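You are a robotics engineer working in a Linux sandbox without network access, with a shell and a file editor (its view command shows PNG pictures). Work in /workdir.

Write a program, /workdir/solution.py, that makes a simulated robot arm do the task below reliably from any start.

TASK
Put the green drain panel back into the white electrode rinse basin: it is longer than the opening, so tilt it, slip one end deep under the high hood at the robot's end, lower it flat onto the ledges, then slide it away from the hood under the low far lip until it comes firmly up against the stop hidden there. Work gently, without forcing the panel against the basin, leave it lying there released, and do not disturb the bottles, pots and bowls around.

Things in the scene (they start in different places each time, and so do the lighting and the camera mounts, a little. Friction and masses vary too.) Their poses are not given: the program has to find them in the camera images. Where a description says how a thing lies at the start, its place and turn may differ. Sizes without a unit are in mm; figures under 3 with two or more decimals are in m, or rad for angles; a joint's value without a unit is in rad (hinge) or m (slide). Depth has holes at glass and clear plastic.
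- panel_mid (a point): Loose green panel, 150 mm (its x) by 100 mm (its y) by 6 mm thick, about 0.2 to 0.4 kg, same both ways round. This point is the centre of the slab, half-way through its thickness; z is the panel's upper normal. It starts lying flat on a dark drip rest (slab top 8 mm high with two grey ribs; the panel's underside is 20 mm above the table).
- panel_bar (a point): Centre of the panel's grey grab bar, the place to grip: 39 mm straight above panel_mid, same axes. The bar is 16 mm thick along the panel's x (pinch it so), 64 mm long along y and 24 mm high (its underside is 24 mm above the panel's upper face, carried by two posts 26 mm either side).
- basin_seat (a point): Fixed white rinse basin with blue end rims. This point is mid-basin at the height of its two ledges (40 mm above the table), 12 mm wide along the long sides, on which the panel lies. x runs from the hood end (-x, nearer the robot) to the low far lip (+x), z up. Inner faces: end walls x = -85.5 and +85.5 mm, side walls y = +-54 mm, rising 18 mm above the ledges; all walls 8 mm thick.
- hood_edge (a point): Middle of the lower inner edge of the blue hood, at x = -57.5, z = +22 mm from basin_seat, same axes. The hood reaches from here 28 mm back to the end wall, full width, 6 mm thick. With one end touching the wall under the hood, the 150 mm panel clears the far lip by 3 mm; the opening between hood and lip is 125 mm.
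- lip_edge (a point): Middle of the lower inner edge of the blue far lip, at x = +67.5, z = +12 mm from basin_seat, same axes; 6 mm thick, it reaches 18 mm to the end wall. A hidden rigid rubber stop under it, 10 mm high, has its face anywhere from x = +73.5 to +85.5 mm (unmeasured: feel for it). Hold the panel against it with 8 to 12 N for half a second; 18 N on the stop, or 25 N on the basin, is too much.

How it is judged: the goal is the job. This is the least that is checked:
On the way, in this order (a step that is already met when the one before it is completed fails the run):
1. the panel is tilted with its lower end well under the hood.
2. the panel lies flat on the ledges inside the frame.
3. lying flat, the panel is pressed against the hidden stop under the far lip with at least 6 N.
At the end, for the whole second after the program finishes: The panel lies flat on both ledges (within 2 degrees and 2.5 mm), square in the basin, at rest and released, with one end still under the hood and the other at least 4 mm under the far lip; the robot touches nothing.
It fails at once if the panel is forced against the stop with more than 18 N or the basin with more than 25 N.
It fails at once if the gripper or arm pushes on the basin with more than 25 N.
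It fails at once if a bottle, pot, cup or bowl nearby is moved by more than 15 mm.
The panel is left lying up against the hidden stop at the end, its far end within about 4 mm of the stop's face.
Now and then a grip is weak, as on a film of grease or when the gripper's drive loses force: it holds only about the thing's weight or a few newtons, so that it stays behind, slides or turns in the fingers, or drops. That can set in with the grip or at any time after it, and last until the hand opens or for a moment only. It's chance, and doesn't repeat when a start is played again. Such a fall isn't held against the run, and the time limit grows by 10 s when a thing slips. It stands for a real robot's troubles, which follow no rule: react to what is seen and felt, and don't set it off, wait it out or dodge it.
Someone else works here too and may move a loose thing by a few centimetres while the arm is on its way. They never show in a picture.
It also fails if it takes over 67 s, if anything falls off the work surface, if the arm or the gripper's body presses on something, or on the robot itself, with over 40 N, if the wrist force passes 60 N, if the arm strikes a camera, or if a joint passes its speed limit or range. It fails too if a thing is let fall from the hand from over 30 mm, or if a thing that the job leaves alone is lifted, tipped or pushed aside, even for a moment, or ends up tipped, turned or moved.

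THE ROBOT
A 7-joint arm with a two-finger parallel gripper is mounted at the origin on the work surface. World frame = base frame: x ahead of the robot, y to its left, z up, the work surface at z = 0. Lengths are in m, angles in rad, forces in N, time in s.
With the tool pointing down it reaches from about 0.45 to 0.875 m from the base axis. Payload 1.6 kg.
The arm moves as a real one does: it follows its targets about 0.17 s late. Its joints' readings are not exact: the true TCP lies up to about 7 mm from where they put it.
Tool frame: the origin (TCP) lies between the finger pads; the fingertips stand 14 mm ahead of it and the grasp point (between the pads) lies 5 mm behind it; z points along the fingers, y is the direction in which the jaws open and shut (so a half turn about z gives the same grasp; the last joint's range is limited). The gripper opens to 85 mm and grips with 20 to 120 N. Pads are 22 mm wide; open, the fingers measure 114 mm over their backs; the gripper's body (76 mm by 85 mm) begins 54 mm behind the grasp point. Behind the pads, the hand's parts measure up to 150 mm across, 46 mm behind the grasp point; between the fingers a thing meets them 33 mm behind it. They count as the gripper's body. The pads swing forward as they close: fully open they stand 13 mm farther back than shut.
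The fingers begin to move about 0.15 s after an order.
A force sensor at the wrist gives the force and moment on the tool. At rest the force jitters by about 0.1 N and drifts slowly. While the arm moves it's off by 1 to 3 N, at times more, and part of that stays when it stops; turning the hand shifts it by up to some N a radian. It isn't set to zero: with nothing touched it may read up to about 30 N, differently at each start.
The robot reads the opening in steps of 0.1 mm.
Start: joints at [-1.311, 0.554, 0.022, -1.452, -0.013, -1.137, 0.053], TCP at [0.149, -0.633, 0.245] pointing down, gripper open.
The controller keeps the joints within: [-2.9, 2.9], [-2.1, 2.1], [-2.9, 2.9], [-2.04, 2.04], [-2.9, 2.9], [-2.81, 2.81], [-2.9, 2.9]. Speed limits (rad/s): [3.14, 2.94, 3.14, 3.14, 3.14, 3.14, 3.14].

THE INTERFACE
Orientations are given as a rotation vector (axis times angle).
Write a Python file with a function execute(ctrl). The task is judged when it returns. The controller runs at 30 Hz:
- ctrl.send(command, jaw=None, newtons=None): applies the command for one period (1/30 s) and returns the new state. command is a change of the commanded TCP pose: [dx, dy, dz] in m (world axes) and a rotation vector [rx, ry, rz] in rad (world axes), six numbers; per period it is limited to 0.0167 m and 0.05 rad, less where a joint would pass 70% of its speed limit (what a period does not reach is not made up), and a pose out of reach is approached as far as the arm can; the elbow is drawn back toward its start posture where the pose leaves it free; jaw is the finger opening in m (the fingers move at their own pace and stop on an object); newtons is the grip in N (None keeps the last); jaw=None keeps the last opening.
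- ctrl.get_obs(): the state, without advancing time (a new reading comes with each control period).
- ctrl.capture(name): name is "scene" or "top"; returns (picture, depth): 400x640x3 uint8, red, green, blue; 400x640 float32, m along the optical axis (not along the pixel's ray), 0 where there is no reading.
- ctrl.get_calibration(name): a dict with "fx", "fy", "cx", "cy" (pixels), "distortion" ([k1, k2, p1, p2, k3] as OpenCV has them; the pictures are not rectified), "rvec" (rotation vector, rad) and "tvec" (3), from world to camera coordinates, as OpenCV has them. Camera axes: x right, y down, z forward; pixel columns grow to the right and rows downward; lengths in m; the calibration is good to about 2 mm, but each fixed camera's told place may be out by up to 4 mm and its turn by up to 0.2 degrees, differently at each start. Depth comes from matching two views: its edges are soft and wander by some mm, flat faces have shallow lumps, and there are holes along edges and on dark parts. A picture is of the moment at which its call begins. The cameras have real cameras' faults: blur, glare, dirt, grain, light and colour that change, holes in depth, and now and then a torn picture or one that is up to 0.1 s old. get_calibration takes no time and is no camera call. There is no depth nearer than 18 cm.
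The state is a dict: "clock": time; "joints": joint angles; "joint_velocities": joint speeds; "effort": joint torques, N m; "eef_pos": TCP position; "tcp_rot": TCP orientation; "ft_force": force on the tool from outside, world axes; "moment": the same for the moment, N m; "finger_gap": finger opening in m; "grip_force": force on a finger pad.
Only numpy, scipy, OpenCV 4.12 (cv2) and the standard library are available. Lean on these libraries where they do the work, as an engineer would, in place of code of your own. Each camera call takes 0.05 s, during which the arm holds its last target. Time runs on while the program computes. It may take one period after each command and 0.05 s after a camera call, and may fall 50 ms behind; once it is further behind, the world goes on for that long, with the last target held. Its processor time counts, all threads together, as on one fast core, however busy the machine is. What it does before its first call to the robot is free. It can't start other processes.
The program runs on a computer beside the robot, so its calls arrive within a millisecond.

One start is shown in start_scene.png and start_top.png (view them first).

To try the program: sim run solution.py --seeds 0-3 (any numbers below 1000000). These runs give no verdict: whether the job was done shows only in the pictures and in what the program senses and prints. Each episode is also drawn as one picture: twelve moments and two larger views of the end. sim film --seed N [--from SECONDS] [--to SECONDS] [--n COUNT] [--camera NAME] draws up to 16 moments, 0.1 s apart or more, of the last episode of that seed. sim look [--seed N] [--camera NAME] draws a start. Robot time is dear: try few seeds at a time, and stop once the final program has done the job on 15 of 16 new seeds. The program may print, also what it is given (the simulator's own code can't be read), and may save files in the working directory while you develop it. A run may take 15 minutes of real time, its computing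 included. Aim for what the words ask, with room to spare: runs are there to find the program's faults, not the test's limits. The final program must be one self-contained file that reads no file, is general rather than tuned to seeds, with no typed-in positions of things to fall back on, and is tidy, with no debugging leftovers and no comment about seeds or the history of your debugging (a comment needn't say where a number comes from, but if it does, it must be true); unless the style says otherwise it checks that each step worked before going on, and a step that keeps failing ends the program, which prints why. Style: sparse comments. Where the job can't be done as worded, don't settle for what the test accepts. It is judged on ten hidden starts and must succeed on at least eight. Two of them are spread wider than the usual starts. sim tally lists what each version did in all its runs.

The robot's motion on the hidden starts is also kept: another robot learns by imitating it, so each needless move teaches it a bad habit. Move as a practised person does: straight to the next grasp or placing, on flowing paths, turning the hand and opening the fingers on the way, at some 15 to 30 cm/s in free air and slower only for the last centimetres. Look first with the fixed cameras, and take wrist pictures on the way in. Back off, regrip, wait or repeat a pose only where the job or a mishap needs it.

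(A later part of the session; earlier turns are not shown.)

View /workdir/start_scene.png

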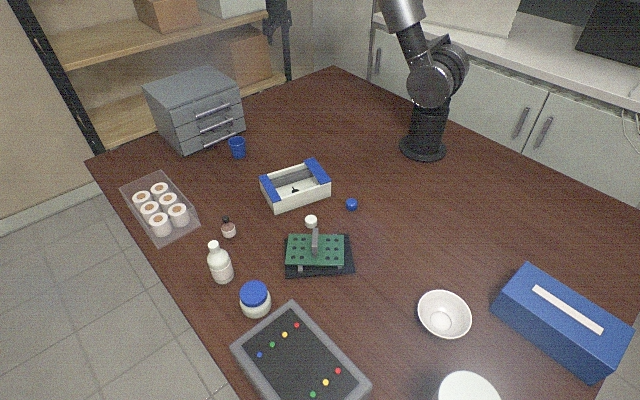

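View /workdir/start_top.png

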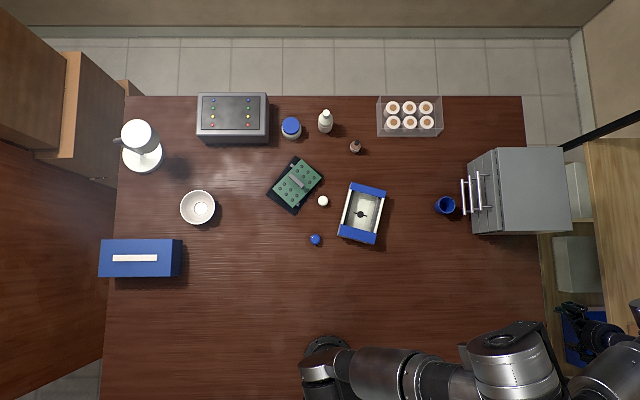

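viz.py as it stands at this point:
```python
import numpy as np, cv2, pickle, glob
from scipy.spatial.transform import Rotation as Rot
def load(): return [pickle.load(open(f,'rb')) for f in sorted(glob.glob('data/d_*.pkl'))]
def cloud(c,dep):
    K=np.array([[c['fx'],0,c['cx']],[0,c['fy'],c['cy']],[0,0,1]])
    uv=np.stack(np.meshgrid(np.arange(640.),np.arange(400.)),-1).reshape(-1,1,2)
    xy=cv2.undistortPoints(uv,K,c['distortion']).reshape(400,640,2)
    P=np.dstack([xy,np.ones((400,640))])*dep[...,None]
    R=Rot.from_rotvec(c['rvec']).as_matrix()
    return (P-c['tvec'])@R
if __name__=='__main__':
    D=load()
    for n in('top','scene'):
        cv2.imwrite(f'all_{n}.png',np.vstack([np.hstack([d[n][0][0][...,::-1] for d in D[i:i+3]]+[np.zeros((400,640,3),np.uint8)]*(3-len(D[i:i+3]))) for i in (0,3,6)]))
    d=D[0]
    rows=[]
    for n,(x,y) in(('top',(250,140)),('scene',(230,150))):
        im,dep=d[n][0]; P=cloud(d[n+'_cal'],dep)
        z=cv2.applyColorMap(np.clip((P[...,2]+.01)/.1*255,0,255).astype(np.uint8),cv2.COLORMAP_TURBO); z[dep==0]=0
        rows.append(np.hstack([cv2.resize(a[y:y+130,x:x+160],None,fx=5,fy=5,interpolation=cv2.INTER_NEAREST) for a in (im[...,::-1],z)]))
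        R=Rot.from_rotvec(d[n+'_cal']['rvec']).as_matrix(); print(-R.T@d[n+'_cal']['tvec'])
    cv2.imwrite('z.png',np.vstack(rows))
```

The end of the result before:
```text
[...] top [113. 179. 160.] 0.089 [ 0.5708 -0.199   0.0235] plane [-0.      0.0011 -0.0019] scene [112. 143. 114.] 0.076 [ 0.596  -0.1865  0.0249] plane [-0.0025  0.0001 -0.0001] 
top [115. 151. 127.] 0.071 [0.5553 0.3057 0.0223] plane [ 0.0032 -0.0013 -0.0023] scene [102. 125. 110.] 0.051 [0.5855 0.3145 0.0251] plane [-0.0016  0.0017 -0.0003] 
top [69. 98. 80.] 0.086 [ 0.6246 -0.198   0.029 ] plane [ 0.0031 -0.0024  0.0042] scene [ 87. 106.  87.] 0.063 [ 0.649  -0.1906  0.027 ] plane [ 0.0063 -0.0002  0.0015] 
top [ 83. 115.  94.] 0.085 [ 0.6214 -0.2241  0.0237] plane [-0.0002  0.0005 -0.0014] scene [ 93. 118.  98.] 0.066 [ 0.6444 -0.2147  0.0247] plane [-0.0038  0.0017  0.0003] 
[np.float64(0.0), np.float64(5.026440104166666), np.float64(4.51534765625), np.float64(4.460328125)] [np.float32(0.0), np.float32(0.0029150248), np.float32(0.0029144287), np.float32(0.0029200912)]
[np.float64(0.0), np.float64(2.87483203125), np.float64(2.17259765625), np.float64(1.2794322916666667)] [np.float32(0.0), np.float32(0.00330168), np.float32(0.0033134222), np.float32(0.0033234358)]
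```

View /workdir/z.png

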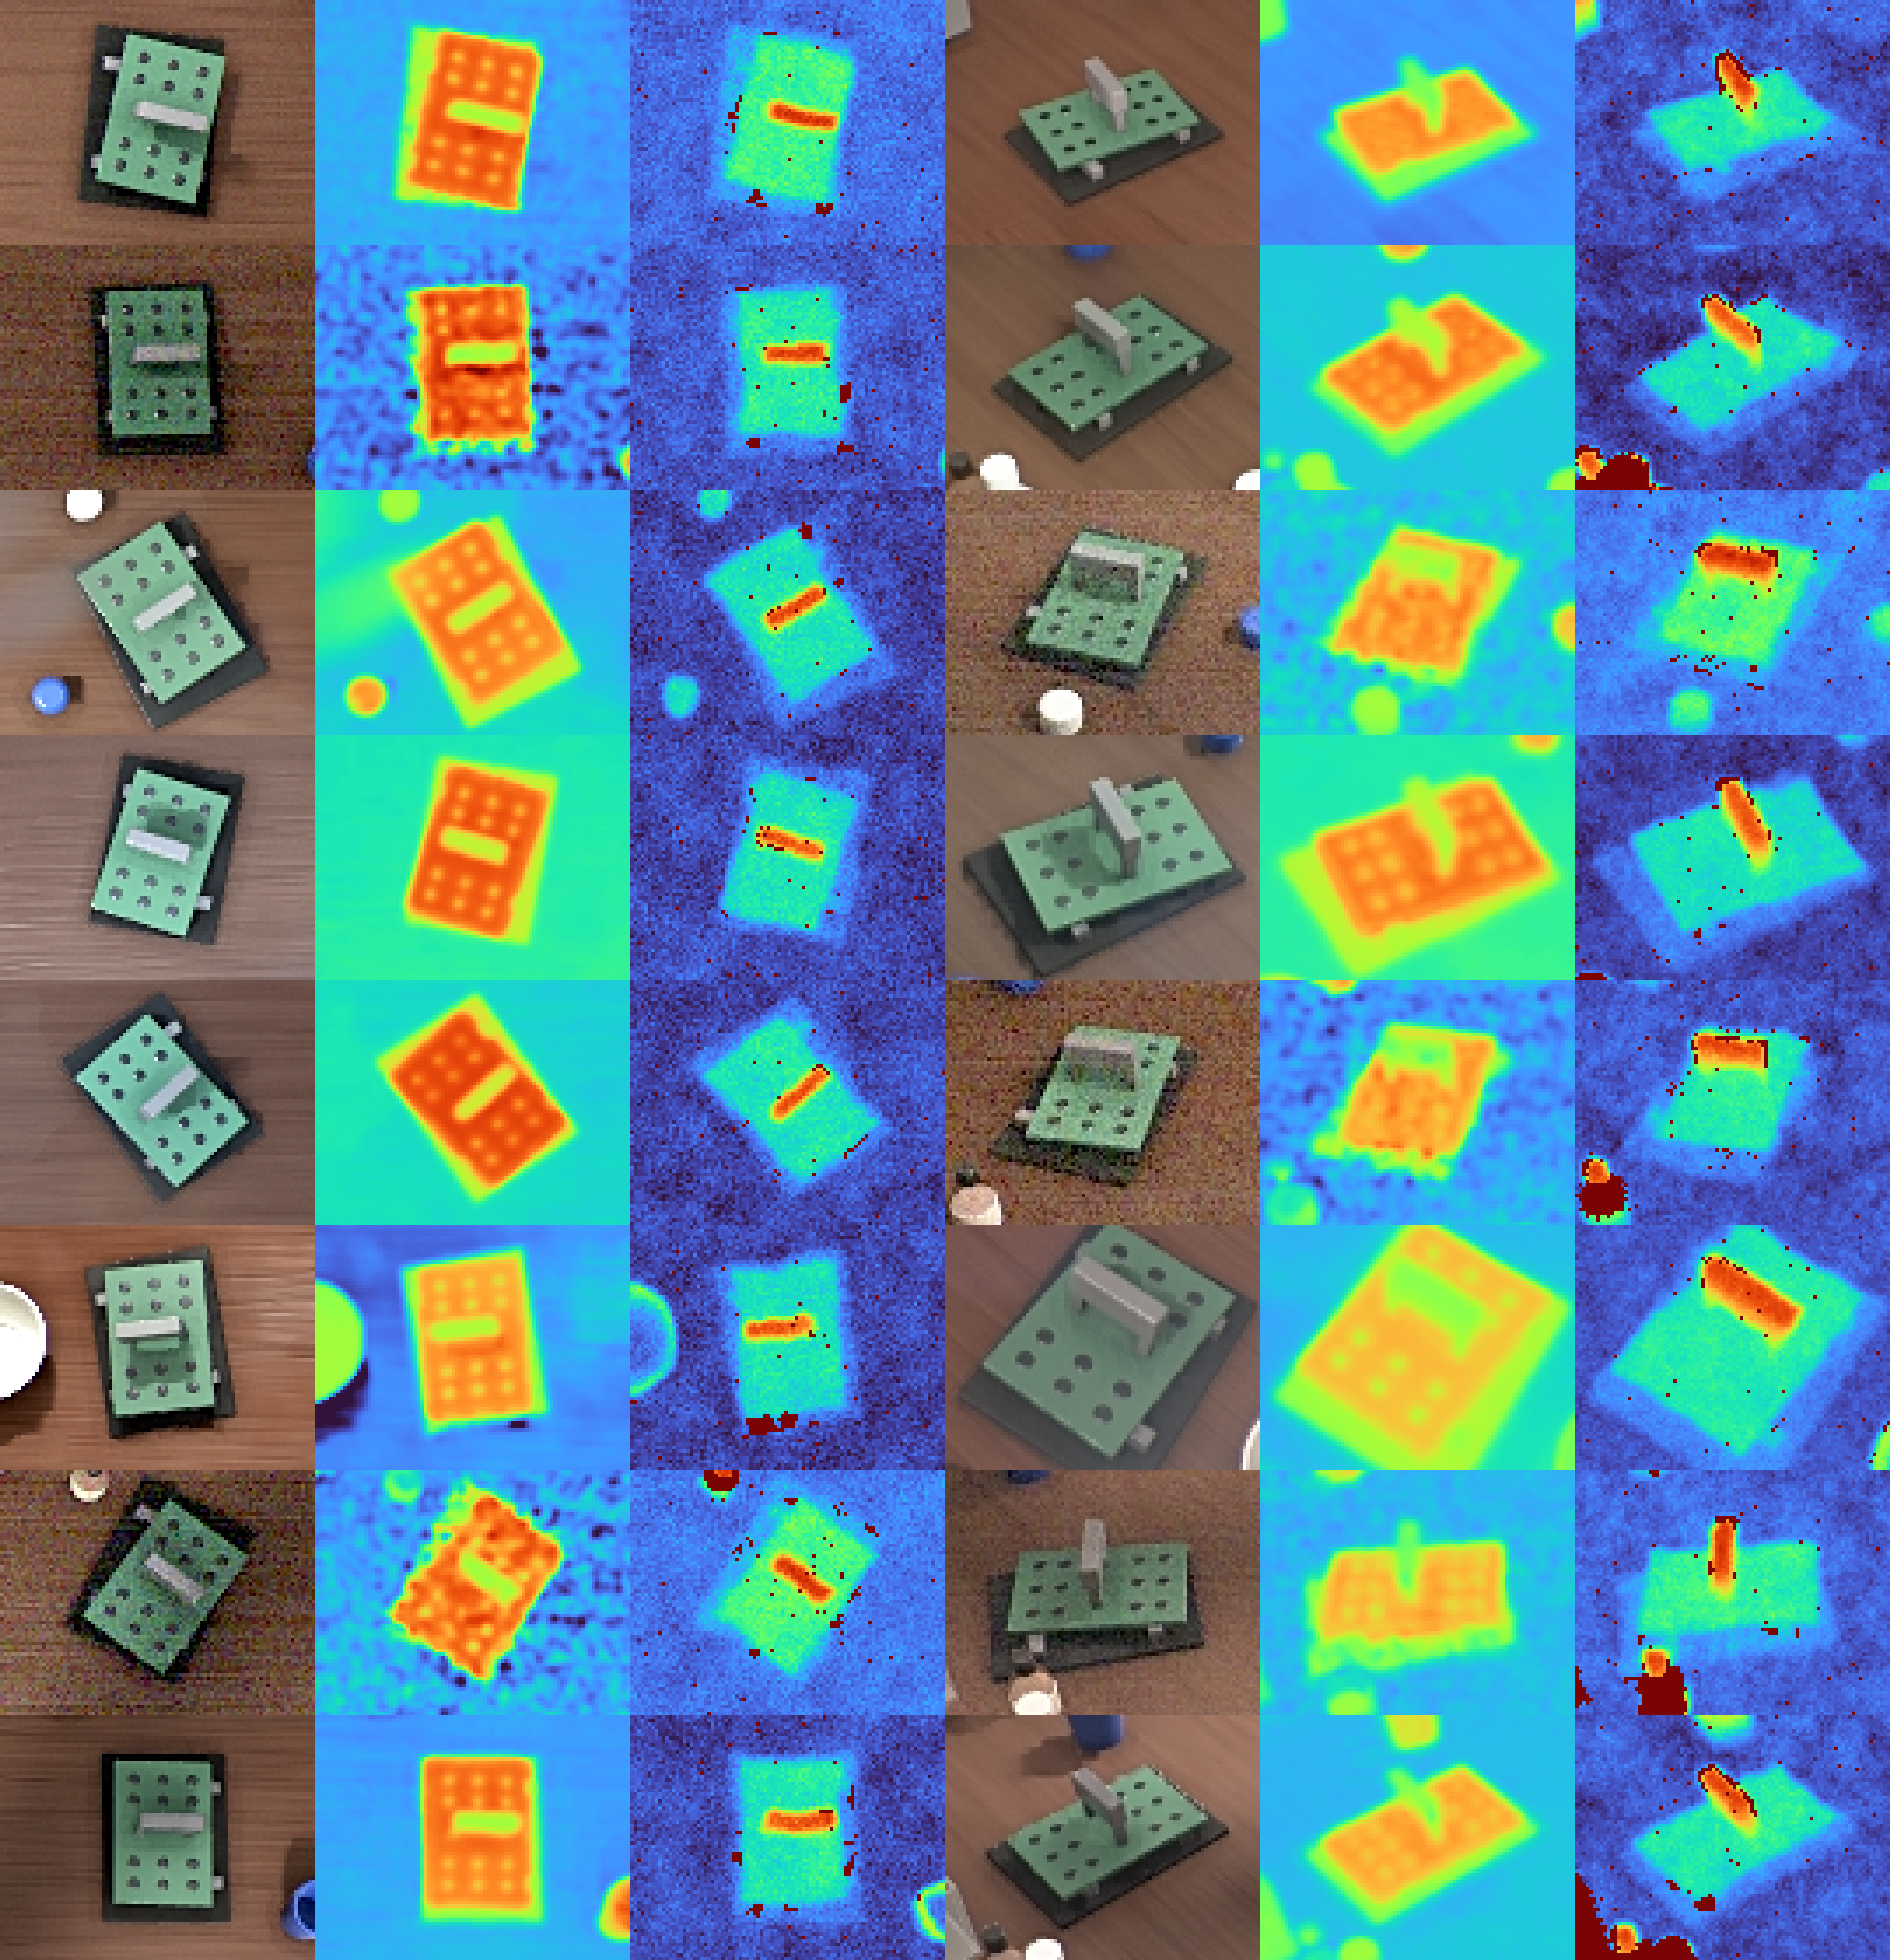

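```bash
cd /workdir; cat > v3.py <<'E'
from viz import *
D=load()
rows=[];acc=[]
for d in D:
    r=[]
    for n in('top','scene'):
        c=d[n+'_cal']
        im,dep=d[n][0]; P=cloud(c,dep)
        f=cv2.GaussianBlur(im.astype(np.float32),(0,0),1)
        R,G,B=f.transpose(2,0,1); s=R+G+B+30
        if n=='top':
            ok=(P[...,2]>.045)&(P[...,2]<.075)&((B-np.maximum(R,G))/s>.08)&(P[...,0]<.75)&(abs(P[...,1])<.4)
            ctr=np.median(P[ok],0); ok&=np.linalg.norm(P-ctr,axis=2)<.2; ctr=(np.percentile(P[ok],15,0)+np.percentile(P[ok],85,0))/2
        K=np.array([[c['fx'],0,c['cx']],[0,c['fy'],c['cy']],[0,0,1]])
        u,v=cv2.projectPoints(ctr[None],c['rvec'],c['tvec'],K,c['distortion'])[0].ravel().astype(int)
        cr=lambda a:cv2.resize(a[v-45:v+45,u-50:u+50],None,fx=4.5,fy=4.5,interpolation=cv2.INTER_NEAREST)
        r+=[cr(im[...,::-1]),cr(cv2.applyColorMap(np.clip(100+1.2*(im[...,2]*1.-im[...,0]),0,255).astype(np.uint8),cv2.COLORMAP_TURBO))]
        if n=='top':
            ok=(P[...,2]>.015)&(P[...,2]<.04)&((G-np.maximum(R,B))/s>.025)&(P[...,0]<.75)&(abs(P[...,1])<.4)
            m=cv2.morphologyEx(ok.astype(np.uint8),cv2.MORPH_OPEN,np.ones((3,3)))>0
            (x,y),(w,h),a=cv2.minAreaRect(P[m][:,:2].astype(np.float32)); a=np.radians(a+(90 if w<h else 0))
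            g=np.stack(np.meshgrid(np.arange(-360,361),np.arange(-260,261)),-1)*.00025
            W=np.dstack([x+g[...,0]*np.cos(a)-g[...,1]*np.sin(a),y+g[...,0]*np.sin(a)+g[...,1]*np.cos(a),np.full(g.shape[:2],.026)])
            uv=cv2.projectPoints(W.reshape(-1,3),c['rvec'],c['tvec'],K,c['distortion'])[0].reshape(*g.shape).astype(np.float32)
            rect=cv2.remap(np.mean([q[0] for q in d[n]],0).astype(np.float32)[...,1],uv,None,cv2.INTER_CUBIC)
            k=cv2.GaussianBlur(rect,(0,0),9)-cv2.GaussianBlur(rect,(0,0),20)
            pts=[]
            for X in(-56,-35,35,56):
                for Y in(-28,0,28):
                    w_=k[260+4*Y-28:260+4*Y+29,360+4*X-28:360+4*X+29]; j,i=np.unravel_index(w_.argmin(),w_.shape); pts.append((X+(i-28)/4,Y+(j-28)/4))
            p=np.array(pts).reshape(4,3,2); p-=p.mean((0,1)); print(w,h,p[...,0].mean(1).round(1),p[...,1].mean(0).round(1),ctr.round(3))
    rows.append(np.hstack(r))
cv2.imwrite('z.png',np.vstack(rows[:5]))
E
python3 v3.py
```

View /workdir/z.png

```text
0.10860104113817215 0.16026924550533295 [-55.2 -33.7  33.5  55.4] [-29.9  -0.4  30.3] [0.59  0.217 0.063]
0.15506015717983246 0.10679848492145538 [-54.8 -33.2  32.9  55.2] [-30.    0.3  29.6] [0.617 0.161 0.061]
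0.15278840065002441 0.10532167553901672 [-55.4 -33.3  34.1  54.5] [-29.9   0.   29.8] [0.517 0.259 0.06 ]
0.10324961692094803 0.15139518678188324 [-54.7 -32.8  32.8  54.7] [-31.   -0.1  31.1] [ 0.472 -0.263  0.059]
0.1499771624803543 0.10056429356336594 [-54.9 -33.4  33.5  54.8] [-29.8   0.1  29.7] [0.506 0.266 0.059]
0.1545320600271225 0.1038074642419815 [-56.2 -32.9  33.8  55.4] [-30.9   0.7  30.2] [ 0.532 -0.272  0.059]
0.12882210314273834 0.692736029624939 [-54.  -33.5  32.8  54.7] [-29.4   2.4  27. ] [0.603 0.252 0.063]
0.10721489787101746 0.1497630774974823 [-55.  -32.8  33.   54.8] [-30.3   0.4  29.9] [0.481 0.302 0.059]
```

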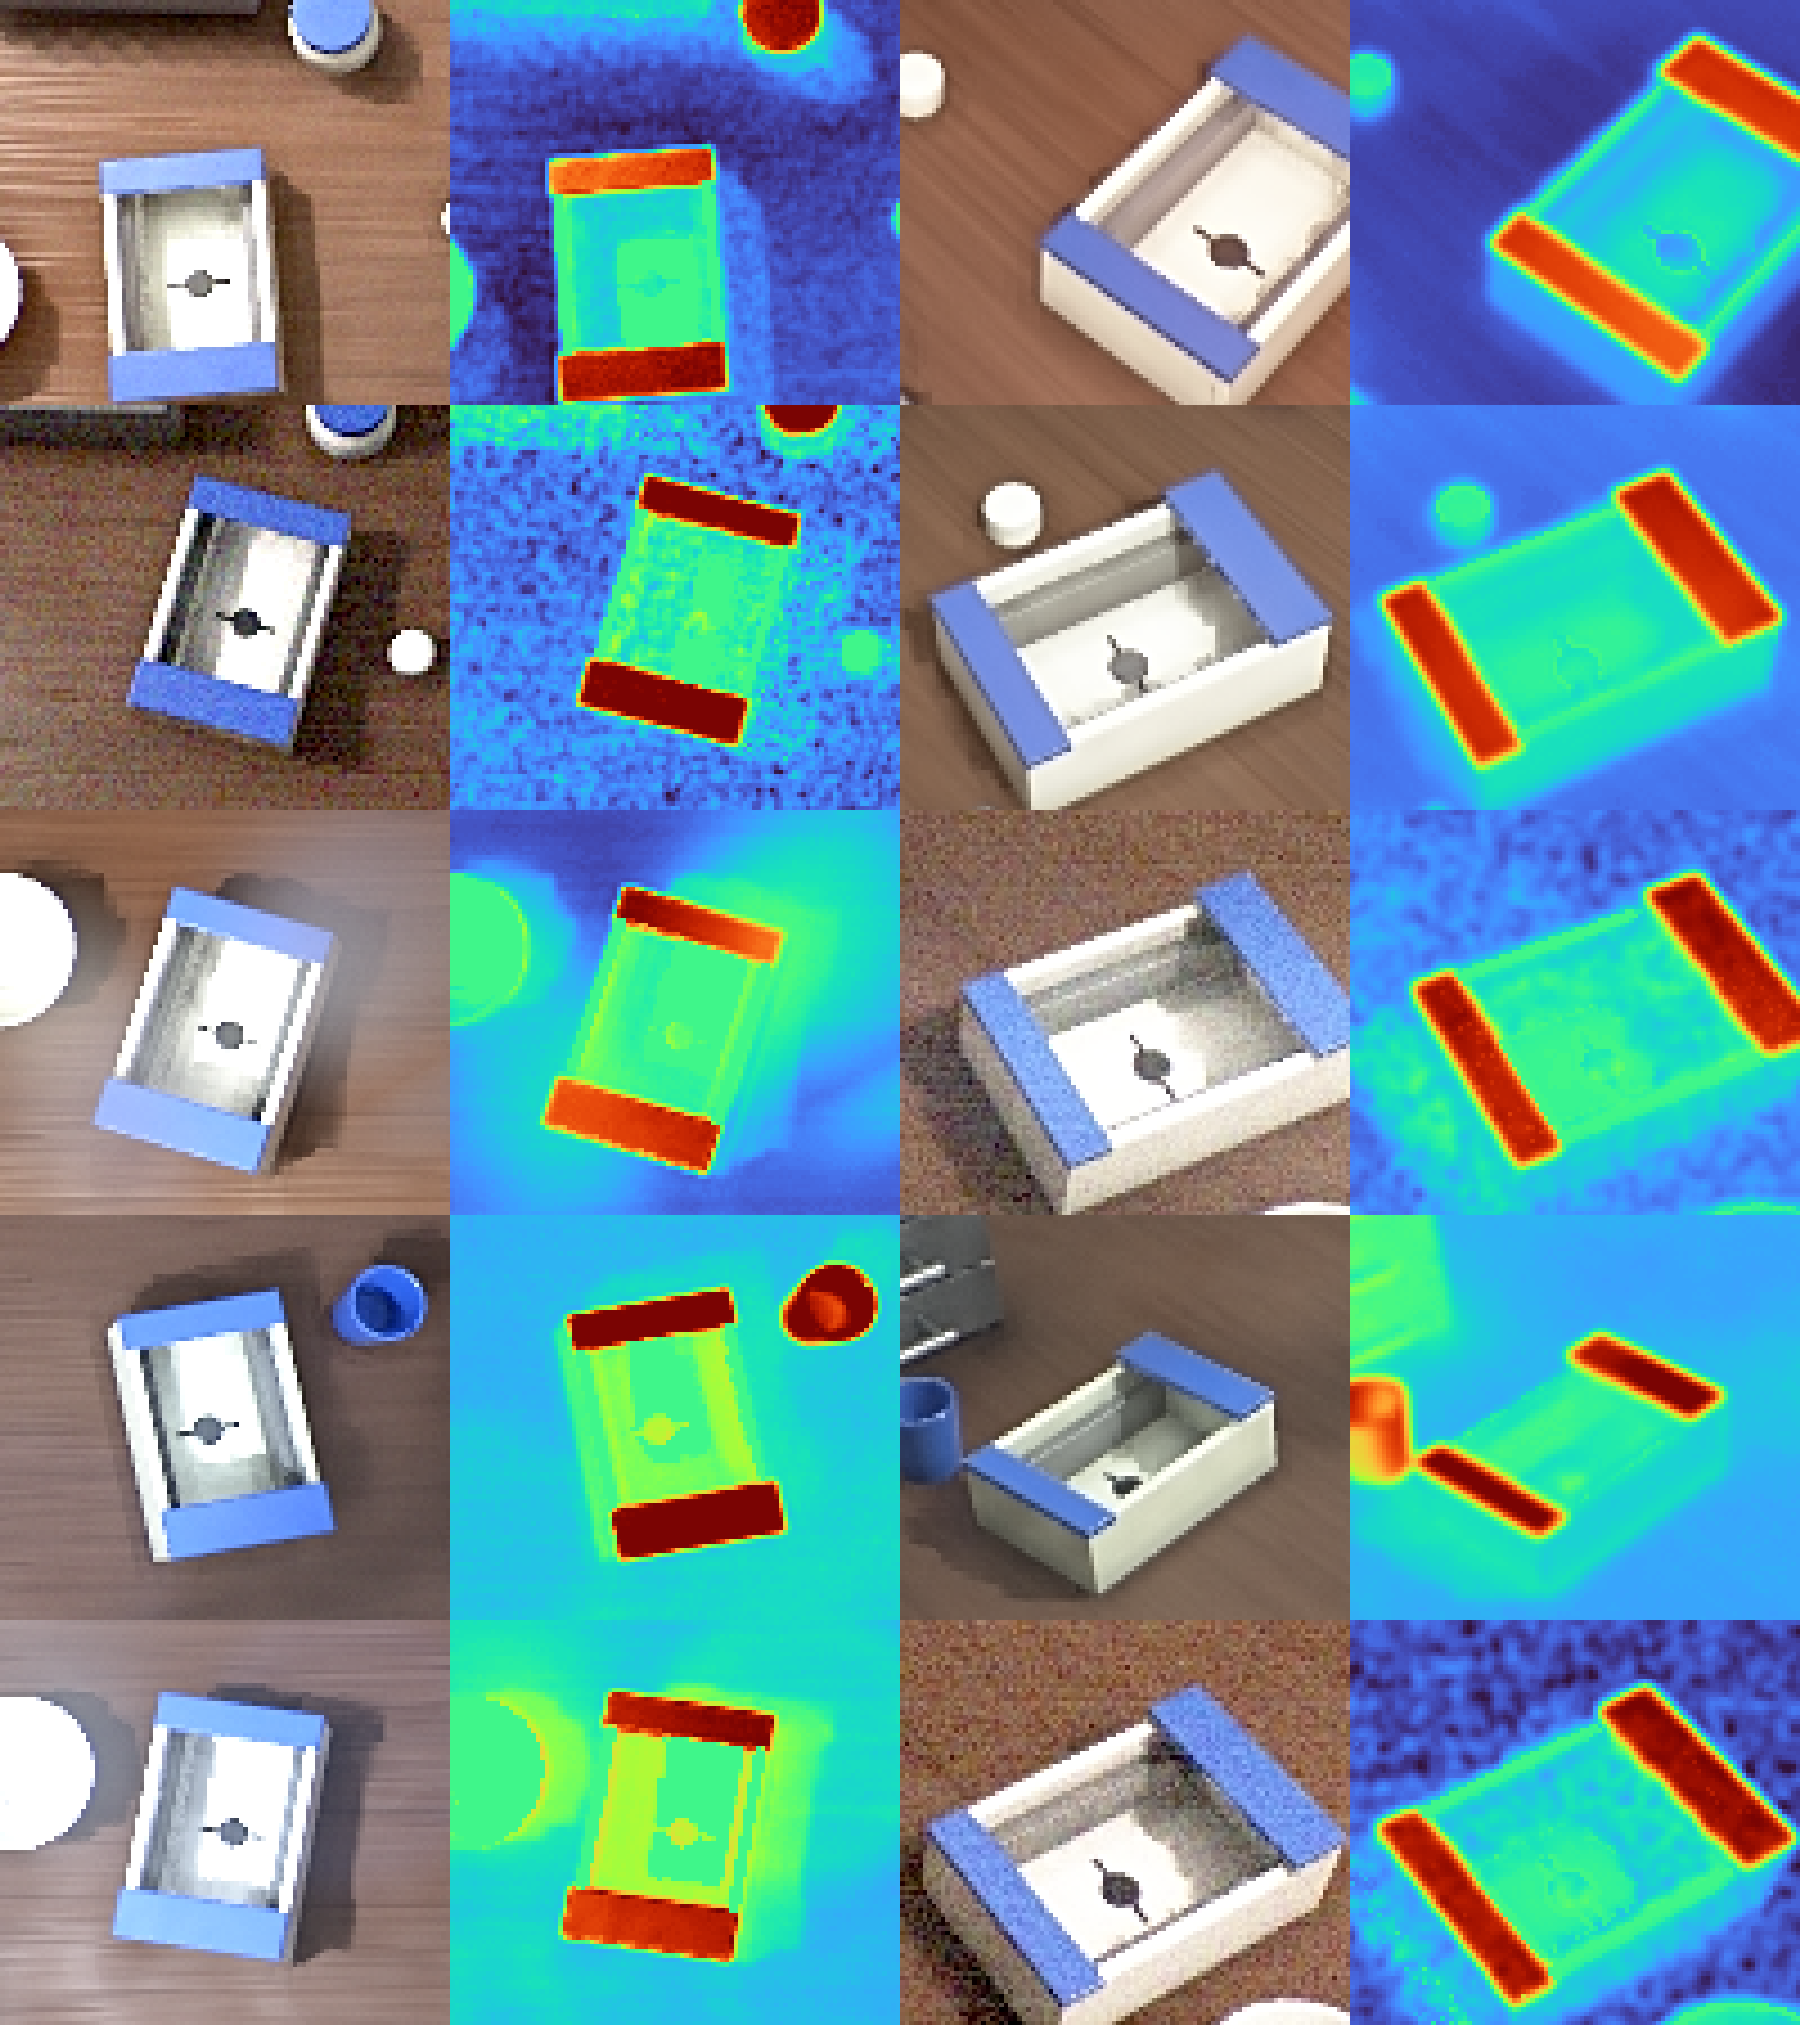

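```bash
cd /workdir; cat > p1_vision.py <<'E'
"""Put the drain panel back into the rinse basin: tilt, tuck under the hood, lay flat, press to the stop."""
from collections import deque
from itertools import combinations, product

import cv2
import numpy as np
from scipy.ndimage import map_coordinates
from scipy.optimize import least_squares
from scipy.spatial.transform import Rotation

cv2.setNumThreads(1)

DT = 1 / 30
EX, EY, EZ = np.eye(3)

# Panel frame
HALF = np.array([0.075, 0.050, 0.003])
BAR = np.array([0, 0, 0.039])
BAR_THICKNESS = 0.016
HEEL = np.array([-HALF[0], 0, -HALF[2]])  # middle of the lower edge that goes under the hood
DOTS = np.array([[x, y, HALF[2]] for x in (-0.055, -0.033, 0.033, 0.055) for y in (-0.03, 0, 0.03)])
REST_Z = 0.023

# Basin frame
SEAT_Z = 0.040
WALL_X, WALL_Y, WALL_TOP = 0.0855, 0.054, 0.018
HOOD_X, LIP_X, STOP_MIN_X = -0.0575, 0.0675, 0.0735
RIMS = [np.array(list(product(xs, (-0.062, 0.062), zs)))
        for xs, zs in (((-0.0935, HOOD_X), (0.022, 0.028)), ((LIP_X, 0.0935), (0.012, 0.018)))]


class Failure(Exception):
    """The job cannot go on."""


class Mishap(Exception):
    """A step went wrong in a way that a fresh grasp may mend."""


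class Pose:
    def __init__(self, p, R):
        self.p, self.R = np.asarray(p, float), R

    @classmethod
    def of(cls, v):
        """From x, y, z, yaw, pitch, roll."""
        return cls(v[:3], Rotation.from_euler("ZYX", v[3:]).as_matrix())

    @property
    def angles(self):
        return Rotation.from_matrix(self.R).as_euler("ZYX")

    @property
    def tilt(self):
        return np.arccos(np.clip(self.R[2, 2], -1, 1))

    def __call__(self, points):
        return points @ self.R.T + self.p

    def __mul__(self, other):
        return Pose(self(other.p), self.R @ other.R)

    def inv(self):
        return Pose(-self.R.T @ self.p, self.R.T)

    def facing(self, direction):
        """The same symmetric thing, named so that its x axis points along direction."""
        return self if self.R[:, 0] @ direction >= 0 else Pose(self.p, self.R * [-1, -1, 1])


def level(p, yaw):
    return Pose.of([*p, yaw, 0, 0])


def blend(poses):
    return Pose(np.mean([q.p for q in poses], 0), Rotation.from_matrix([q.R for q in poses]).mean().as_matrix())


def turn_between(a, b):
    return Rotation.from_matrix(a.R.T @ b.R).magnitude()


def wrap(angle):
    return (angle + np.pi) % (2 * np.pi) - np.pi


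# ---------------------------------------------------------------- seeing

class Camera:
    def __init__(self, ctrl, name):
        c = ctrl.get_calibration(name)
        self.ctrl, self.name = ctrl, name
        self.K = np.array([[c["fx"], 0, c["cx"]], [0, c["fy"], c["cy"]], [0, 0, 1]])
        self.distortion = np.asarray(c["distortion"], float)
        self.rvec = np.asarray(c["rvec"], float)
        self.R = Rotation.from_rotvec(self.rvec).as_matrix()
        self.origin = -self.R.T @ c["tvec"]
        focal = (c["fx"], c["fy"])
        grid = cv2.initInverseRectificationMap(self.K, self.distortion, None, self.K, (640, 400), cv2.CV_32FC2)[0]
        self.rays = (cv2.convertPointsToHomogeneous((grid.reshape(-1, 2) - self.K[:2, 2]) / focal)
                     .reshape(400, 640, 3) @ self.R).astype(np.float32)

    def project(self, points):
        flat = np.ascontiguousarray(points, float).reshape(-1, 3)
        pixels = cv2.projectPoints(flat, self.rvec, -self.R @ self.origin, self.K, self.distortion)[0]
        return pixels.reshape(*np.shape(points)[:-1], 2)

    def look(self):
        return View(self, *self.ctrl.capture(self.name))


class View:
    def __init__(self, camera, picture, depth):
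        self.camera, self.picture, self.depth = camera, picture, depth
        self.colour = cv2.GaussianBlur(picture, (0, 0), 1.0)

    def points(self, mask):
        """World points of the masked pixels that have depth and lie within the arm's work space."""
        index = np.flatnonzero(mask & (self.depth > 0))
        p = self.camera.rays.reshape(-1, 3)[index] * self.depth.ravel()[index, None] + self.camera.origin
        return p[(p[:, 0] > 0.2) & (np.hypot(p[:, 0], p[:, 1]) < 0.95) & (p[:, 2] > -0.02) & (p[:, 2] < 0.35)]

    def cloud(self, step):
        mask = np.zeros(self.depth.shape, bool)
        mask[::step, ::step] = True
        return self.points(mask)

    def channels(self):
        r, g, b = (c.astype(np.float32) for c in cv2.split(self.colour))
        return r, g, b, r + g + b + 30

    def green(self):
        r, g, b, total = self.channels()
        return (g - r > 0.035 * total) & (2 * g - r - b > 0.06 * total) & (g > b) & (total > 110)

    def blue(self):
        r, g, b, total = self.channels()
        return (b - r > 0.07 * total) & (b - g > 0.04 * total)


def table_height(view):
    z = view.cloud(3)[:, 2]
    z = z[abs(z) < 0.015]
    return np.median(z[abs(z - np.median(z)) < 0.006])


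def raster(xy, low, cell, shape):
    index = np.round((xy - low) / cell).astype(int)
    index = index[((index >= 0) & (index < shape[::-1])).all(1)]
    image = np.zeros(shape, np.uint8)
    image[index[:, 1], index[:, 0]] = 1
    return image


def guess_basin(view):
    """The pair of blue strips that are spaced like the hood and the lip."""
    p = view.points(view.blue())
    p = p[abs(p[:, 2] - SEAT_Z - 0.023) < 0.018]
    low, cell = np.array([0.2, -0.8]), 0.003
    image = cv2.morphologyEx(raster(p[:, :2], low, cell, (534, 250)), cv2.MORPH_CLOSE, np.ones((3, 3)))
    strips = []
    for contour in cv2.findContours(image, cv2.RETR_EXTERNAL, cv2.CHAIN_APPROX_SIMPLE)[0]:
        centre, size, _ = cv2.minAreaRect(contour)
        if 0.09 < max(size) * cell < 0.15 and 0.012 < min(size) * cell < 0.055:
            strips.append(low + cell * np.array(centre))
    hood_x, lip_x = (rim[:, 0].mean() for rim in RIMS)
    pairs = [(abs(np.linalg.norm(a - b) - (lip_x - hood_x)), a, b) for a, b in combinations(strips, 2)]
    if not pairs or min(pair[0] for pair in pairs) > 0.015:
        return None
    hood, lip = sorted(min(pairs, key=lambda pair: pair[0])[1:], key=np.linalg.norm)
    axis = (lip - hood) / np.linalg.norm(lip - hood)
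    return level([*((hood + lip) / 2 - axis * (hood_x + lip_x) / 2), SEAT_Z], np.arctan2(axis[1], axis[0]))


def fit_basin(view, basin):
    """Fit the outlines of the two blue rims to the picture; None if they do not match."""
    camera = view.camera
    blueness = cv2.GaussianBlur(view.picture[..., 2].astype(np.float32) - view.picture[..., 0], (0, 0), 0.7)
    for reach in (4.0, 2.0):
        marks, normals = [], []
        for rim in RIMS:
            pixels = camera.project(basin(rim))
            hull = cv2.convexHull(pixels.astype(np.float32), returnPoints=False).ravel()
            for i, j in zip(hull, np.roll(hull, 1)):
                length = np.linalg.norm(rim[j] - rim[i])
                if length < 0.02:
                    continue
                normal = (pixels[j] - pixels[i])[::-1] * [1, -1]
                normal *= np.sign(normal @ (pixels[i] - pixels.mean(0))) / np.linalg.norm(normal)
                for s in np.linspace(0.007 / length, 1 - 0.007 / length, 12 if length > 0.1 else 5):
                    marks.append(rim[i] + s * (rim[j] - rim[i]))
                    normals.append(normal)
        marks, normals = np.array(marks), np.array(normals)
        start = camera.project(basin(marks))
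        steps = np.arange(-reach, reach + 0.01, 0.25)
        probes = start[:, None] + steps[:, None] * normals[:, None]
        drop = -np.gradient(map_coordinates(blueness, [probes[..., 1], probes[..., 0]], order=1), axis=1)
        strength = drop.max(1)
        weight = np.maximum(drop - 0.5 * strength[:, None], 0) + 1e-9
        edges = start + normals * (weight @ steps / weight.sum(1))[:, None]
        seen = strength > 0.3 * np.percentile(strength, 75)

        def misfit(v):
            return ((camera.project(level([v[0], v[1], SEAT_Z], v[2])(marks)) - edges) * normals).sum(1)[seen]

        fit = least_squares(misfit, [*basin.p[:2], basin.angles[0]], loss="soft_l1", f_scale=0.3,
                            x_scale=[1, 1, 10], max_nfev=6)
        basin = level([*fit.x[:2], SEAT_Z], fit.x[2])
    return basin if np.sum(abs(fit.fun) < 0.8) > 0.7 * len(marks) else None


def guess_plane(points):
    """Pose, of any yaw, in the plane of the densest patch of points."""
    if len(points) < 80:
        return None
    some = points[::max(1, len(points) // 200)]
    crowd = (np.linalg.norm(some[:, None] - some, axis=2) < 0.07).sum(1)
    points = points[np.linalg.norm(points - some[crowd.argmax()], axis=1) < 0.12]
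    inliers = points
    for band in (0.015, 0.008, 0.006, 0.006):
        if len(inliers) < 60:
            return None
        centre = inliers.mean(0)
        normal = np.linalg.eigh(np.cov(inliers.T))[1][:, 0]
        inliers = points[abs((points - centre) @ normal) < band]
    R = Rotation.align_vectors([normal * np.sign(normal[2])], [EZ])[0].as_matrix()
    return Pose(centre - HALF[2] * R[:, 2], R)


def face_on(view, green, pose, half, cell):
    """The plane of the panel's upper face, seen square on: how dark a spot, and how green, each cell is."""
    size = 2 * half + 1
    knots = np.linspace(-half * cell, half * cell, 9)
    pixels = view.camera.project(pose(np.dstack([*np.meshgrid(knots, knots), np.full((9, 9), HALF[2])])))
    cells = np.dstack(np.meshgrid(*[np.linspace(0, size - 1, 9)] * 2))
    H = cv2.findHomography(cells.reshape(-1, 2), pixels.reshape(-1, 2))[0]

    def warp(image):
        return cv2.warpPerspective(image.astype(np.float32), H, (size, size),
                                   flags=cv2.INTER_LINEAR | cv2.WARP_INVERSE_MAP)

    light = cv2.GaussianBlur(warp(view.picture[..., 1]), (0, 0), 0.0018 / cell)
    ground = cv2.morphologyEx(light, cv2.MORPH_CLOSE, cv2.getStructuringElement(
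        cv2.MORPH_ELLIPSE, (2 * round(0.008 / cell) + 1,) * 2))
    return (ground - light) / (ground + 10), warp(green)


def match_panel(view, green, plane, yaws):
    """Place and turn within a plane at which the green outline and its dots match best."""
    half, cell = 70, 0.002
    spots, cover = face_on(view, green, plane, half, cell)
    cover = cv2.morphologyEx(cover, cv2.MORPH_CLOSE, np.ones((7, 7)))
    spots = cv2.GaussianBlur(np.minimum(spots, 0.3) * cover, (0, 0), 1.0)
    span = 32
    best = (-np.inf,)
    for yaw in yaws:
        M = cv2.getRotationMatrix2D((half, half), np.degrees(yaw), 1)
        turned_spots, turned_cover = (cv2.warpAffine(image, M, image.shape) for image in (spots, cover))
        window = slice(half - span, half + span + 1)
        score = 12 * cv2.blur(turned_cover, (75, 51))[window, window]
        for x, y in np.round(DOTS[:, :2] / cell).astype(int):
            score += turned_spots[half + y - span:half + y + span + 1, half + x - span:half + x + span + 1]
        _, top, _, place = cv2.minMaxLoc(score)
        if top > best[0]:
            best = (top, yaw, (np.array(place) - span) * cell)
    return plane * level([0, 0, 0], best[1]) * level([*best[2], 0], 0)


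def find_dots(view, green, pose):
    """The dots that show, as points of the panel and as pixels."""
    half, cell, reach = 72, 0.001, 8
    spots, cover = face_on(view, green, pose, half, cell)
    eye = pose.inv()(view.camera.origin)
    offsets = np.dstack(np.meshgrid(*[np.arange(-reach, reach + 1)] * 2))
    disc = np.linalg.norm(offsets, axis=2) <= reach
    marks, found = [], []
    for dot in DOTS:
        sight = dot + np.linspace(0, 0.05, 20)[:, None] * (eye - dot) / (eye - dot)[2]
        if ((abs(sight[:, 0]) < 0.013) & (abs(sight[:, 1]) < 0.037) & (sight[:, 2] > 0.023)).any():
            continue
        x, y = np.round(dot[:2] / cell).astype(int) + half
        window = np.s_[y - reach:y + reach + 1, x - reach:x + reach + 1]
        patch = spots[window] * disc
        weight = np.maximum(patch - 0.5 * patch.max(), 0)
        if patch.max() < 0.07 or cover[window][~disc].mean() < 0.6 or np.count_nonzero(weight) > 130:
            continue
        marks.append(dot)
        found.append(dot + [*(cell * np.tensordot(weight, offsets, 2) / weight.sum()), 0])
    return (np.array(marks), view.camera.project(pose(np.array(found)))) if len(marks) >= 4 else None


class Sighting:
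    """What one picture shows of the panel: dots, and depth points on its upper face."""

    def __init__(self, camera, marks, pixels, face):
        self.camera, self.marks, self.pixels, self.face = camera, marks, pixels, face

    def fit(self, prior, spread):
        """Best pose, given a prior one and its spread along, then about, its own axes."""
        spread = np.asarray(spread, float)

        def pose_at(v):
            return prior * Pose(v[:3], cv2.Rodrigues(v[3:])[0])

        def misfit(v):
            pose = pose_at(v)
            return np.r_[(self.camera.project(pose(self.marks)) - self.pixels).ravel() / 0.2,
                         ((self.face - pose.p) @ pose.R[:, 2] - HALF[2]) / 0.004]

        v = np.zeros(6)
        nudges = 1e-5 * np.eye(6)
        for _ in range(5):
            r = misfit(v)
            J = np.array([misfit(v + nudge) - r for nudge in nudges]).T / 1e-5
            w = 1 / np.sqrt(1 + (r / 1.5) ** 2)
            v -= np.linalg.solve((J.T * w) @ J + np.diag(spread ** -2), J.T @ (w * r) + v / spread ** 2)
        return pose_at(v)

    def errors(self, pose):
        return np.linalg.norm(self.camera.project(pose(self.marks)) - self.pixels, axis=1)


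FREE = [0.05] * 3 + [0.15] * 3
LYING = [0.05, 0.05, 0.0003, 0.002, 0.002, 0.5]
HELD = [0.02] * 3 + [0.006] * 3


def sight_panel(view, near=None):
    """(pose, sighting) of the panel, or None if it is not seen; near is a point within 15 cm of it."""
    green = view.green()
    points = view.points(green)
    if near is not None:
        points = points[np.linalg.norm(points - near, axis=1) < 0.2]
    plane = guess_plane(points)
    if plane is None:
        return None
    pose = match_panel(view, green, plane, np.radians(np.arange(0, 180, 4)))
    for _ in range(2):
        dots = find_dots(view, green, pose)
        local = pose.inv()(points)
        face = points[(abs(local[:, :2]) < HALF[:2] - 0.008).all(1) & (abs(local[:, 0]) > 0.016)
                      & (abs(local[:, 2] - HALF[2]) < 0.009)]
        if dots is None or len(face) < 40:
            return None
        patches = np.unique(np.floor(pose.inv()(face)[:, :2] / 0.02) @ [1, 100], return_inverse=True)[1]
        counts = np.bincount(patches)
        face = np.column_stack([np.bincount(patches, c) / counts for c in face.T])[counts > 0.3 * counts.max()]
        sighting = Sighting(view.camera, *dots, face)
        pose = sighting.fit(pose, FREE)
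    errors = sighting.errors(pose)
    return (pose, sighting) if np.sum(errors < 0.7) >= max(4, 0.65 * len(errors)) else None
E
cat > t1.py <<'E'
from p1_vision import *
from viz import load, cloud
import time
np.set_printoptions(precision=1,suppress=True,linewidth=200)
class C:
    def __init__(s,d): s.d=d
    def get_calibration(s,n): return s.d[n+'_cal']
f=lambda q: np.r_[q.p*1e3,np.degrees(q.angles)]
for d in load():
    g=None
    for n in('top','scene'):
        t0=time.process_time();cam=Camera(C(d),n);tc=time.process_time()-t0
        vs=[View(cam,*x) for x in d[n]]
        h=table_height(vs[0]); cam.origin[2]-=h
        t0=time.process_time()
        if g is None: g=guess_basin(vs[0])
        B=[fit_basin(v,g) for v in vs];t1=time.process_time()
        S=[sight_panel(v) for v in vs];t2=time.process_time()
        b=np.array([f(q) for q in B if q]); p=np.array([f(s[0].facing(EX)) for s in S if s])
        l=np.array([f(s[1].fit(level([*s[0].p[:2],REST_Z],s[0].angles[0]),LYING).facing(EX)) for s in S if s])
        print(f'{n:5} h{h*1e3:5.1f}',len(b),b.mean(0)[[0,1,3]],b.std(0)[[0,1,3]],len(p),[len(s[1].marks) for s in S if s],p.mean(0),p.std(0),l.mean(0)[[0,1,3]],np.array([tc*1e3,(t1-t0)*250,(t2-t1)*250]))
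E
OMP_NUM_THREADS=1 python3 t1.py
```

```text
top   h  2.4 4 [536.7 247.1   6.1] [0. 0. 0.] 4 [12, 12, 12, 12] [ 419.2 -275.9   24.   -12.6    0.1   -0.3] [0.  0.1 0.3 0.1 0.2 0.2] [ 419.2 -276.1  -12.6] [55.5  8.5 24.3]
scene h -0.7 4 [536.6 249.2   6.2] [0. 0. 0.] 4 [11, 11, 11, 11] [ 420.  -273.3   23.3  -12.6   -0.     0.1] [0.1 0.2 0.2 0.  0.  0.1] [ 419.8 -273.6  -12.7] [42.4  6.5 23.5]
top   h -0.4 4 [620.1 154.3 -14. ] [0. 0. 0.] 4 [12, 12, 12, 12] [ 598.  -188.8   23.4    2.2   -0.2    0.7] [0.1 0.1 0.2 0.1 0.4 0.5] [ 598.1 -189.     2.2] [41.5  7.2 23.1]
scene h -1.9 4 [613.4 156.6 -14.1] [0. 0. 0.] 4 [10, 10, 10, 10] [ 591.9 -184.    21.5    2.3   -0.2    0.2] [0.2 0.3 0.3 0.  0.  0. ] [ 592.6 -182.7    2.2] [45.4  6.3 23.8]
top   h -2.4 4 [510.3 271.6 -16.5] [0. 0. 0.] 4 [12, 12, 12, 12] [472.9 -76.6  22.9  33.1   0.3   0.7] [0.  0.  0.3 0.  0.1 0.4] [472.9 -76.6  33.1] [40.2  6.8 24.7]
scene h  5.8 4 [502.2 269.4 -16.8] [0.1 0.  0. ] 4 [7, 7, 7, 7] [465.9 -75.5  22.7  33.3  -0.4   0.3] [0.1 0.4 0.3 0.2 0.3 0.4] [465.9 -75.5  33.2] [45.7  6.5 23.5]
top   h -2.6 4 [ 473.9 -260.6    8.7] [0. 0. 0.] 4 [12, 12, 12, 12] [552.9  90.2  23.  -18.5   1.1   0.7] [0.  0.  0.1 0.  0.4 0.3] [552.9  90.2 -18.6] [44.5  7.2 23.3]
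scene h -3.0 4 [ 476.8 -264.8    8.8] [0. 0. 0.] 4 [12, 12, 12, 12] [555.5  83.8  22.3 -18.7  -0.1   0.3] [0.1 0.1 0.2 0.  0.  0. ] [555.8  84.2 -18.7] [47.1  6.9 24. ]
top   h -2.3 4 [508.2 273.8  -9.1] [0. 0. 0.] 4 [12, 12, 12, 12] [ 575.9 -202.2   23.    41.1    0.1    0.1] [0.1 0.1 0.3 0.1 0.2 0.3] [ 575.9 -202.2   41.1] [43.4  7.6 23.3]
scene h -0.8 4 [506.4 270.9  -9.1] [0.  0.1 0. ] 4 [8, 8, 8, 8] [ 577.6 -204.3   23.7   41.1    0.2   -0.3] [0.2 0.5 0.5 0.3 0.1 0.4] [ 577.3 -204.8   41.1] [46.7  6.5 22.5]
top   h -3.0 4 [ 533.6 -277.1   -9.4] [0. 0. 0.] 4 [12, 12, 12, 12] [565.9 308.3  22.7   7.8  -0.3   0.1] [0.  0.  0.2 0.  0.1 0.3] [565.8 308.3   7.8] [43.4  6.8 23.3]
scene h -0.6 4 [ 529.9 -275.3   -9.2] [0. 0. 0.] 4 [9, 9, 9, 9] [565.2 309.   23.2   7.6   0.1   0.2] [0.  0.  0.1 0.  0.  0.1] [565.1 308.9   7.6] [44.6  6.5 23.5]
top   h  3.9 4 [602.2 254.1  -4.2] [0.  0.1 0. ] 4 [12, 12, 12, 12] [ 632.8 -204.    23.5  -35.9    0.2    1.3] [0.1 0.1 0.2 0.2 0.3 0.3] [ 632.9 -204.2  -36. ] [43.5  6.5 23.4]
scene h  1.0 4 [607.  256.3  -4.3] [0. 0. 0.] 4 [12, 12, 12, 12] [ 637.8 -202.1   23.2  -36.5    0.1    0.1] [0.3 0.7 0.6 0.2 0.1 0.1] [ 637.7 -202.3  -36.4] [43.2  6.3 24.6]
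top   h -1.8 4 [483.6 294.7 -14.7] [0. 0. 0.] 4 [12, 12, 12, 12] [ 631.  -226.7   23.2   -1.     0.6   -0.1] [0.1 0.1 0.3 0.  0.1 0.3] [ 631.1 -226.8   -0.9] [42.2  7.2 25.6]
scene h -0.1 4 [482.8 295.3 -14.8] [0.1 0.1 0. ] 4 [11, 11, 11, 11] [ 632.9 -227.1   21.8   -0.6    0.1    0.1] [0.1 0.2 0.2 0.  0.  0. ] [ 633.4 -225.9   -0.5] [49.6  7.5 26.8]
```

```bash
cd /workdir; cat > p2_arm.py <<'E'


# ---------------------------------------------------------------- moving

class Arm:
    """Poses are of the hand: origin at the grasp point, x along the jaws' travel, z up the fingers."""

    def __init__(self, ctrl):
        self.ctrl = ctrl
        self.obs = ctrl.get_obs()
        self.mount = Pose([0, 0, -0.005], np.array([[0, 1, 0], [1, 0, 0], [0, 0, -1.0]]))
        self.target = self.pose
        self.jaw = self.newtons = None
        self.watch = None
        self.forces = deque(maxlen=30)

    @property
    def pose(self):
        return Pose(self.obs["eef_pos"], Rotation.from_rotvec(self.obs["tcp_rot"]).as_matrix()) * self.mount

    def force(self, samples=1):
        return np.mean(list(self.forces)[-samples:], 0)

    def send(self, target):
        old, new = (pose * self.mount.inv() for pose in (self.target, target))
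        turn = Rotation.from_matrix(new.R @ old.R.T).as_rotvec()
        self.obs = self.ctrl.send(np.r_[new.p - old.p, turn], jaw=self.jaw, newtons=self.newtons)
        self.target = target
        self.forces.append(np.r_[self.obs["ft_force"], self.obs["moment"]])
        if self.watch:
            self.watch()

    def hold(self, seconds):
        for _ in range(round(seconds / DT)):
            self.send(self.target)


class Path:
    """Overlapping smooth strokes of a point fixed to the hand, as x, y, z, yaw, pitch, roll in a frame."""

    def __init__(self, arm, frame=None, point=None):
        origin = level([0, 0, 0], 0)
        self.arm, self.frame, self.point = arm, frame or origin, point or origin
        self.start = self.locate(arm.target)
        self.strokes, self.time = [], 0.0

    def locate(self, hand):
        pose = self.frame.inv() * hand * self.point
        return np.r_[pose.p, pose.angles]

    @property
    def actual(self):
        return self.locate(self.arm.pose)

    @property
    def goal(self):
        return self.start + sum(stroke[0] for stroke in self.strokes)

    @property
    def remaining(self):
        return max([begin + seconds - self.time for _, begin, seconds, _ in self.strokes] + [0])

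    def add(self, change, seconds, delay=0.0, ramp=0.5):
        self.strokes.append((np.array(change, float), self.time + delay, seconds, min(ramp, seconds / 2)))

    def at(self, time):
        def eased(t, ramp):
            t = max(t, 0)
            return t - ramp / 2 if t > ramp else (t - ramp / np.pi * np.sin(np.pi * t / ramp)) / 2

        return self.start + sum(
            change * (eased(time - begin, ramp) - eased(time - begin - seconds + ramp, ramp)) / (seconds - ramp)
            for change, begin, seconds, ramp in self.strokes)

    def step(self, nudge=0.0):
        self.time += DT
        self.start = self.start + nudge
        self.arm.send(self.frame * Pose.of(self.at(self.time)) * self.point.inv())

    def run(self, leaving=0.0):
        while self.remaining > leaving + 1e-6:
            self.step()
E
cat > logw.py <<'E'

import pickle as _pk, time as _tm
class _Log:
    def __init__(s,c): s.c=c; s.rows=[]; s.pics=[]; s.cal={}
    def get_obs(s): return s.c.get_obs()
    def get_calibration(s,n): s.cal[n]=s.c.get_calibration(n); return s.cal[n]
    def capture(s,n):
        o=s.c.get_obs(); r=s.c.capture(n); s.pics.append((n,o,r)); return r
    def send(s,cmd,jaw=None,newtons=None):
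        o=s.c.send(cmd,jaw=jaw,newtons=newtons); s.rows.append((np.array(cmd),jaw,o)); return o
_ex=execute
def execute(ctrl):
    L=_Log(ctrl); name=f'/workdir/data/r_{np.random.default_rng().integers(1e6):06d}.pkl'; print(name)
    try: _ex(L)
    finally: _pk.dump(dict(rows=L.rows,pics=L.pics,cal=L.cal),open(name,'wb'))
E
cat > x1.py <<'E'

def execute(ctrl):
    np.set_printoptions(precision=1,suppress=True,linewidth=200)
    f=lambda q: np.r_[q.p*1e3,np.degrees(q.angles)]
    cams=[Camera(ctrl,n) for n in('top','scene')]
    vs=[c.look() for c in cams]
    for v in vs: v.camera.origin[2]-=table_height(v)
    g=guess_basin(vs[0]); B=[fit_basin(v,g) for v in vs]; basin=blend(B)
    for c,b in zip(cams,B): c.origin+=basin.p-b.p
    panel=blend([sight_panel(v)[0].facing(EX) for v in vs]); panel=level([*panel.p[:2],REST_Z],panel.angles[0])
    arm=Arm(ctrl)
    if arm.pose.R[0,0]<0: arm.mount=arm.mount*level([0,0,0],np.pi); arm.target=arm.pose
    print(f(arm.pose),f(panel),f(basin))
    def look(tag):
        for c in cams:
            s=sight_panel(c.look()); 
            print(tag,c.name,arm.obs['clock'],None if s is None else (len(s[1].marks),f(arm.pose.inv()*s[0].facing(arm.pose.R[:,0]))))
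    def to(P,goal,T): P.add(np.array(goal)-P.goal,T); P.run()
    P=Path(arm); bar=panel(BAR); y=panel.angles[0]; arm.jaw=.06
    to(P,[*bar[:2],.22,y,0,0],2.5); look('high')
    to(P,[*bar[:2],bar[2]+.04,y,0,0],1); arm.hold(.4); look('above')
    to(P,[*bar,y,0,0],.7); arm.hold(.4); look('at'); arm.jaw=0; arm.newtons=60; arm.hold(1); look('closed')
    print(arm.obs['finger_gap'],arm.obs['grip_force'])
    to(P,[*bar[:2],.16,y,0,0],1); arm.hold(.4); look('lifted')
    heel=Pose(HEEL-BAR,np.eye(3)); P=Path(arm,basin,heel); T=-np.radians(15)
    to(P,[-.043,0,.04,0,T,0],2.5); arm.hold(.5); look('hover')
    s=sight_panel(cams[1].look()); pn=s[1].fit(arm.pose*Pose(-BAR,np.eye(3)),HELD) if s[0].R[:,0]@arm.pose.R[:,0]>0 else s[1].fit(arm.pose*level(-BAR,np.pi),HELD).facing(arm.pose.R[:,0])
    grip=arm.pose.inv()*pn; print('grip',f(grip))
    P=Path(arm,basin,grip*Pose(HEEL,np.eye(3)))
    to(P,[-.043,0,.005,0,T,0],1); arm.hold(.5)
    def creep(d,v,lim,mx):
        F0=arm.force(6); d=np.array(d,float); print('creep',d,arm.obs['clock'])
        for i in range(int(mx/v/DT)):
            P.step(np.r_[d*v*DT,0,0,0])
            F=(arm.force()-F0)[:3]@basin.R
            if -F@d>lim: break
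        for k in range(4):
            print('  cmd',P.goal[:3]*1e3,'act',P.actual[:3]*1e3,np.degrees(P.actual[3:]),'F',(arm.force()-F0)[:3]@basin.R); arm.hold(.2)
    creep([0,0,-1],.003,4,.012); look('ledge')
    to(P,P.goal+[0,0,.003,0,0,0],.3); to(P,P.goal*[0,1,1,1,1,1]+[-.079,0,0,0,0,0],1); arm.hold(.4)
    creep([-1,0,0],.003,4,.014); look('wall')
    to(P,P.actual*[1,0,0,0,0,0]+P.goal*[0,1,1,1,1,1]+[.0002,0,0,0,0,0],.3); to(P,P.goal*[1,1,1,1,0,1],1.5); arm.hold(.4); look('flat')
    creep([0,0,-1],.003,2,.012)
    creep([1,0,0],.004,8,.03); look('stop')
    to(P,P.goal-[.001,0,0,0,0,0],.3); arm.jaw=.05; arm.hold(.8); to(P,P.goal+[0,0,.1,0,0,0],1); arm.hold(.3)
    for c in cams:
        s=sight_panel(c.look()); print(c.name,s and f(basin.inv()*s[0].facing(basin.R[:,0])))
E
cat p1_vision.py p2_arm.py x1.py logw.py > exp.py; sim run exp.py --seeds 1; ls pics
```

```text
seed 1: stopped at 11.25 s: the program stopped with an error, or used up its computing time (11.25 s, 0.1 s of it while the program computed)
  peaks (forces smoothed over 0.04 s; joint_speed as a share of its limit): {'wrist_N': 6.28, 'joint_speed': 0.38}
  printed:
    Traceback (most recent call last):
      File "/workdir/exp.py", line 494, in execute
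        try: _ex(L)
             ~~~^^^
      File "/workdir/exp.py", line 460, in execute
        s=sight_panel(cams[1].look()); pn=s[1].fit(arm.pose*Pose(-BAR,np.eye(3)),HELD) if s[0].R[:,0]@arm.pose.R[:,0]>0 else s[1].fit(arm.pose*level(-BAR,np.pi),HELD).facing(arm.pose.R[:,0])
                                                                                          ~^^^
    TypeError: 'NoneType' object is not subscriptable
    /workdir/data/r_147882.pkl
    [ 149.3 -632.1  249.4   13.3   -0.     0.1] [554.2  87.   23.  -18.5   0.    0. ] [ 475.4 -262.7   40.     8.7    0.     0. ]
    high top 2.7 (5, array([   2. ,  -16.6, -196.7,   -0.1,    0.4,   28.2]))
    high scene 2.7 (12, array([   3.1,    9.8, -198.8,   -0.7,   -0.1,    0.3]))
    above top 4.2 (5, array([ -0.6, -27.2, -79.8,  -0.1,   2.3,  13.1]))
    above scene 4.2 (12, array([  0. ,  -0.5, -81.1,  -0.2,   0. ,   0.4]))
    at top 5.4 (4, array([ -0.5, -27.6, -40.1,   0.5,   1.2,   9.9]))
    at scene 5.4 (11, array([  0.2,  -0.5, -40.8,  -0.2,  -0. ,  -0.3]))
    closed top 6.5 (5, array([ -2.3, -28.1, -40.3,   0.9,   0.4,  13.6]))
    closed scene 6.5 (11, array([ -2.3,  -0.9, -41. ,  -0.2,   0.5,   1.1]))
    0.015119999999999998 59.417118430137634
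    lifted top 8.0 None
    lifted scene 8.0 (11, array([ -2. ,   0. , -40. ,   0.5,  -0.2,   0.5]))
    hover top 11.1 (5, array([  3.5,  -2. , -36.4,   0.4,   0.3,  -9.9]))
    hover scene 11.1 (9, array([  4. ,  -1.9, -41.6,   0.2,  -0.3,   0. ]))
seed 1 drawn, picture: /workdir/pics/film_9_1.png
1 run
film_9_1.png
```

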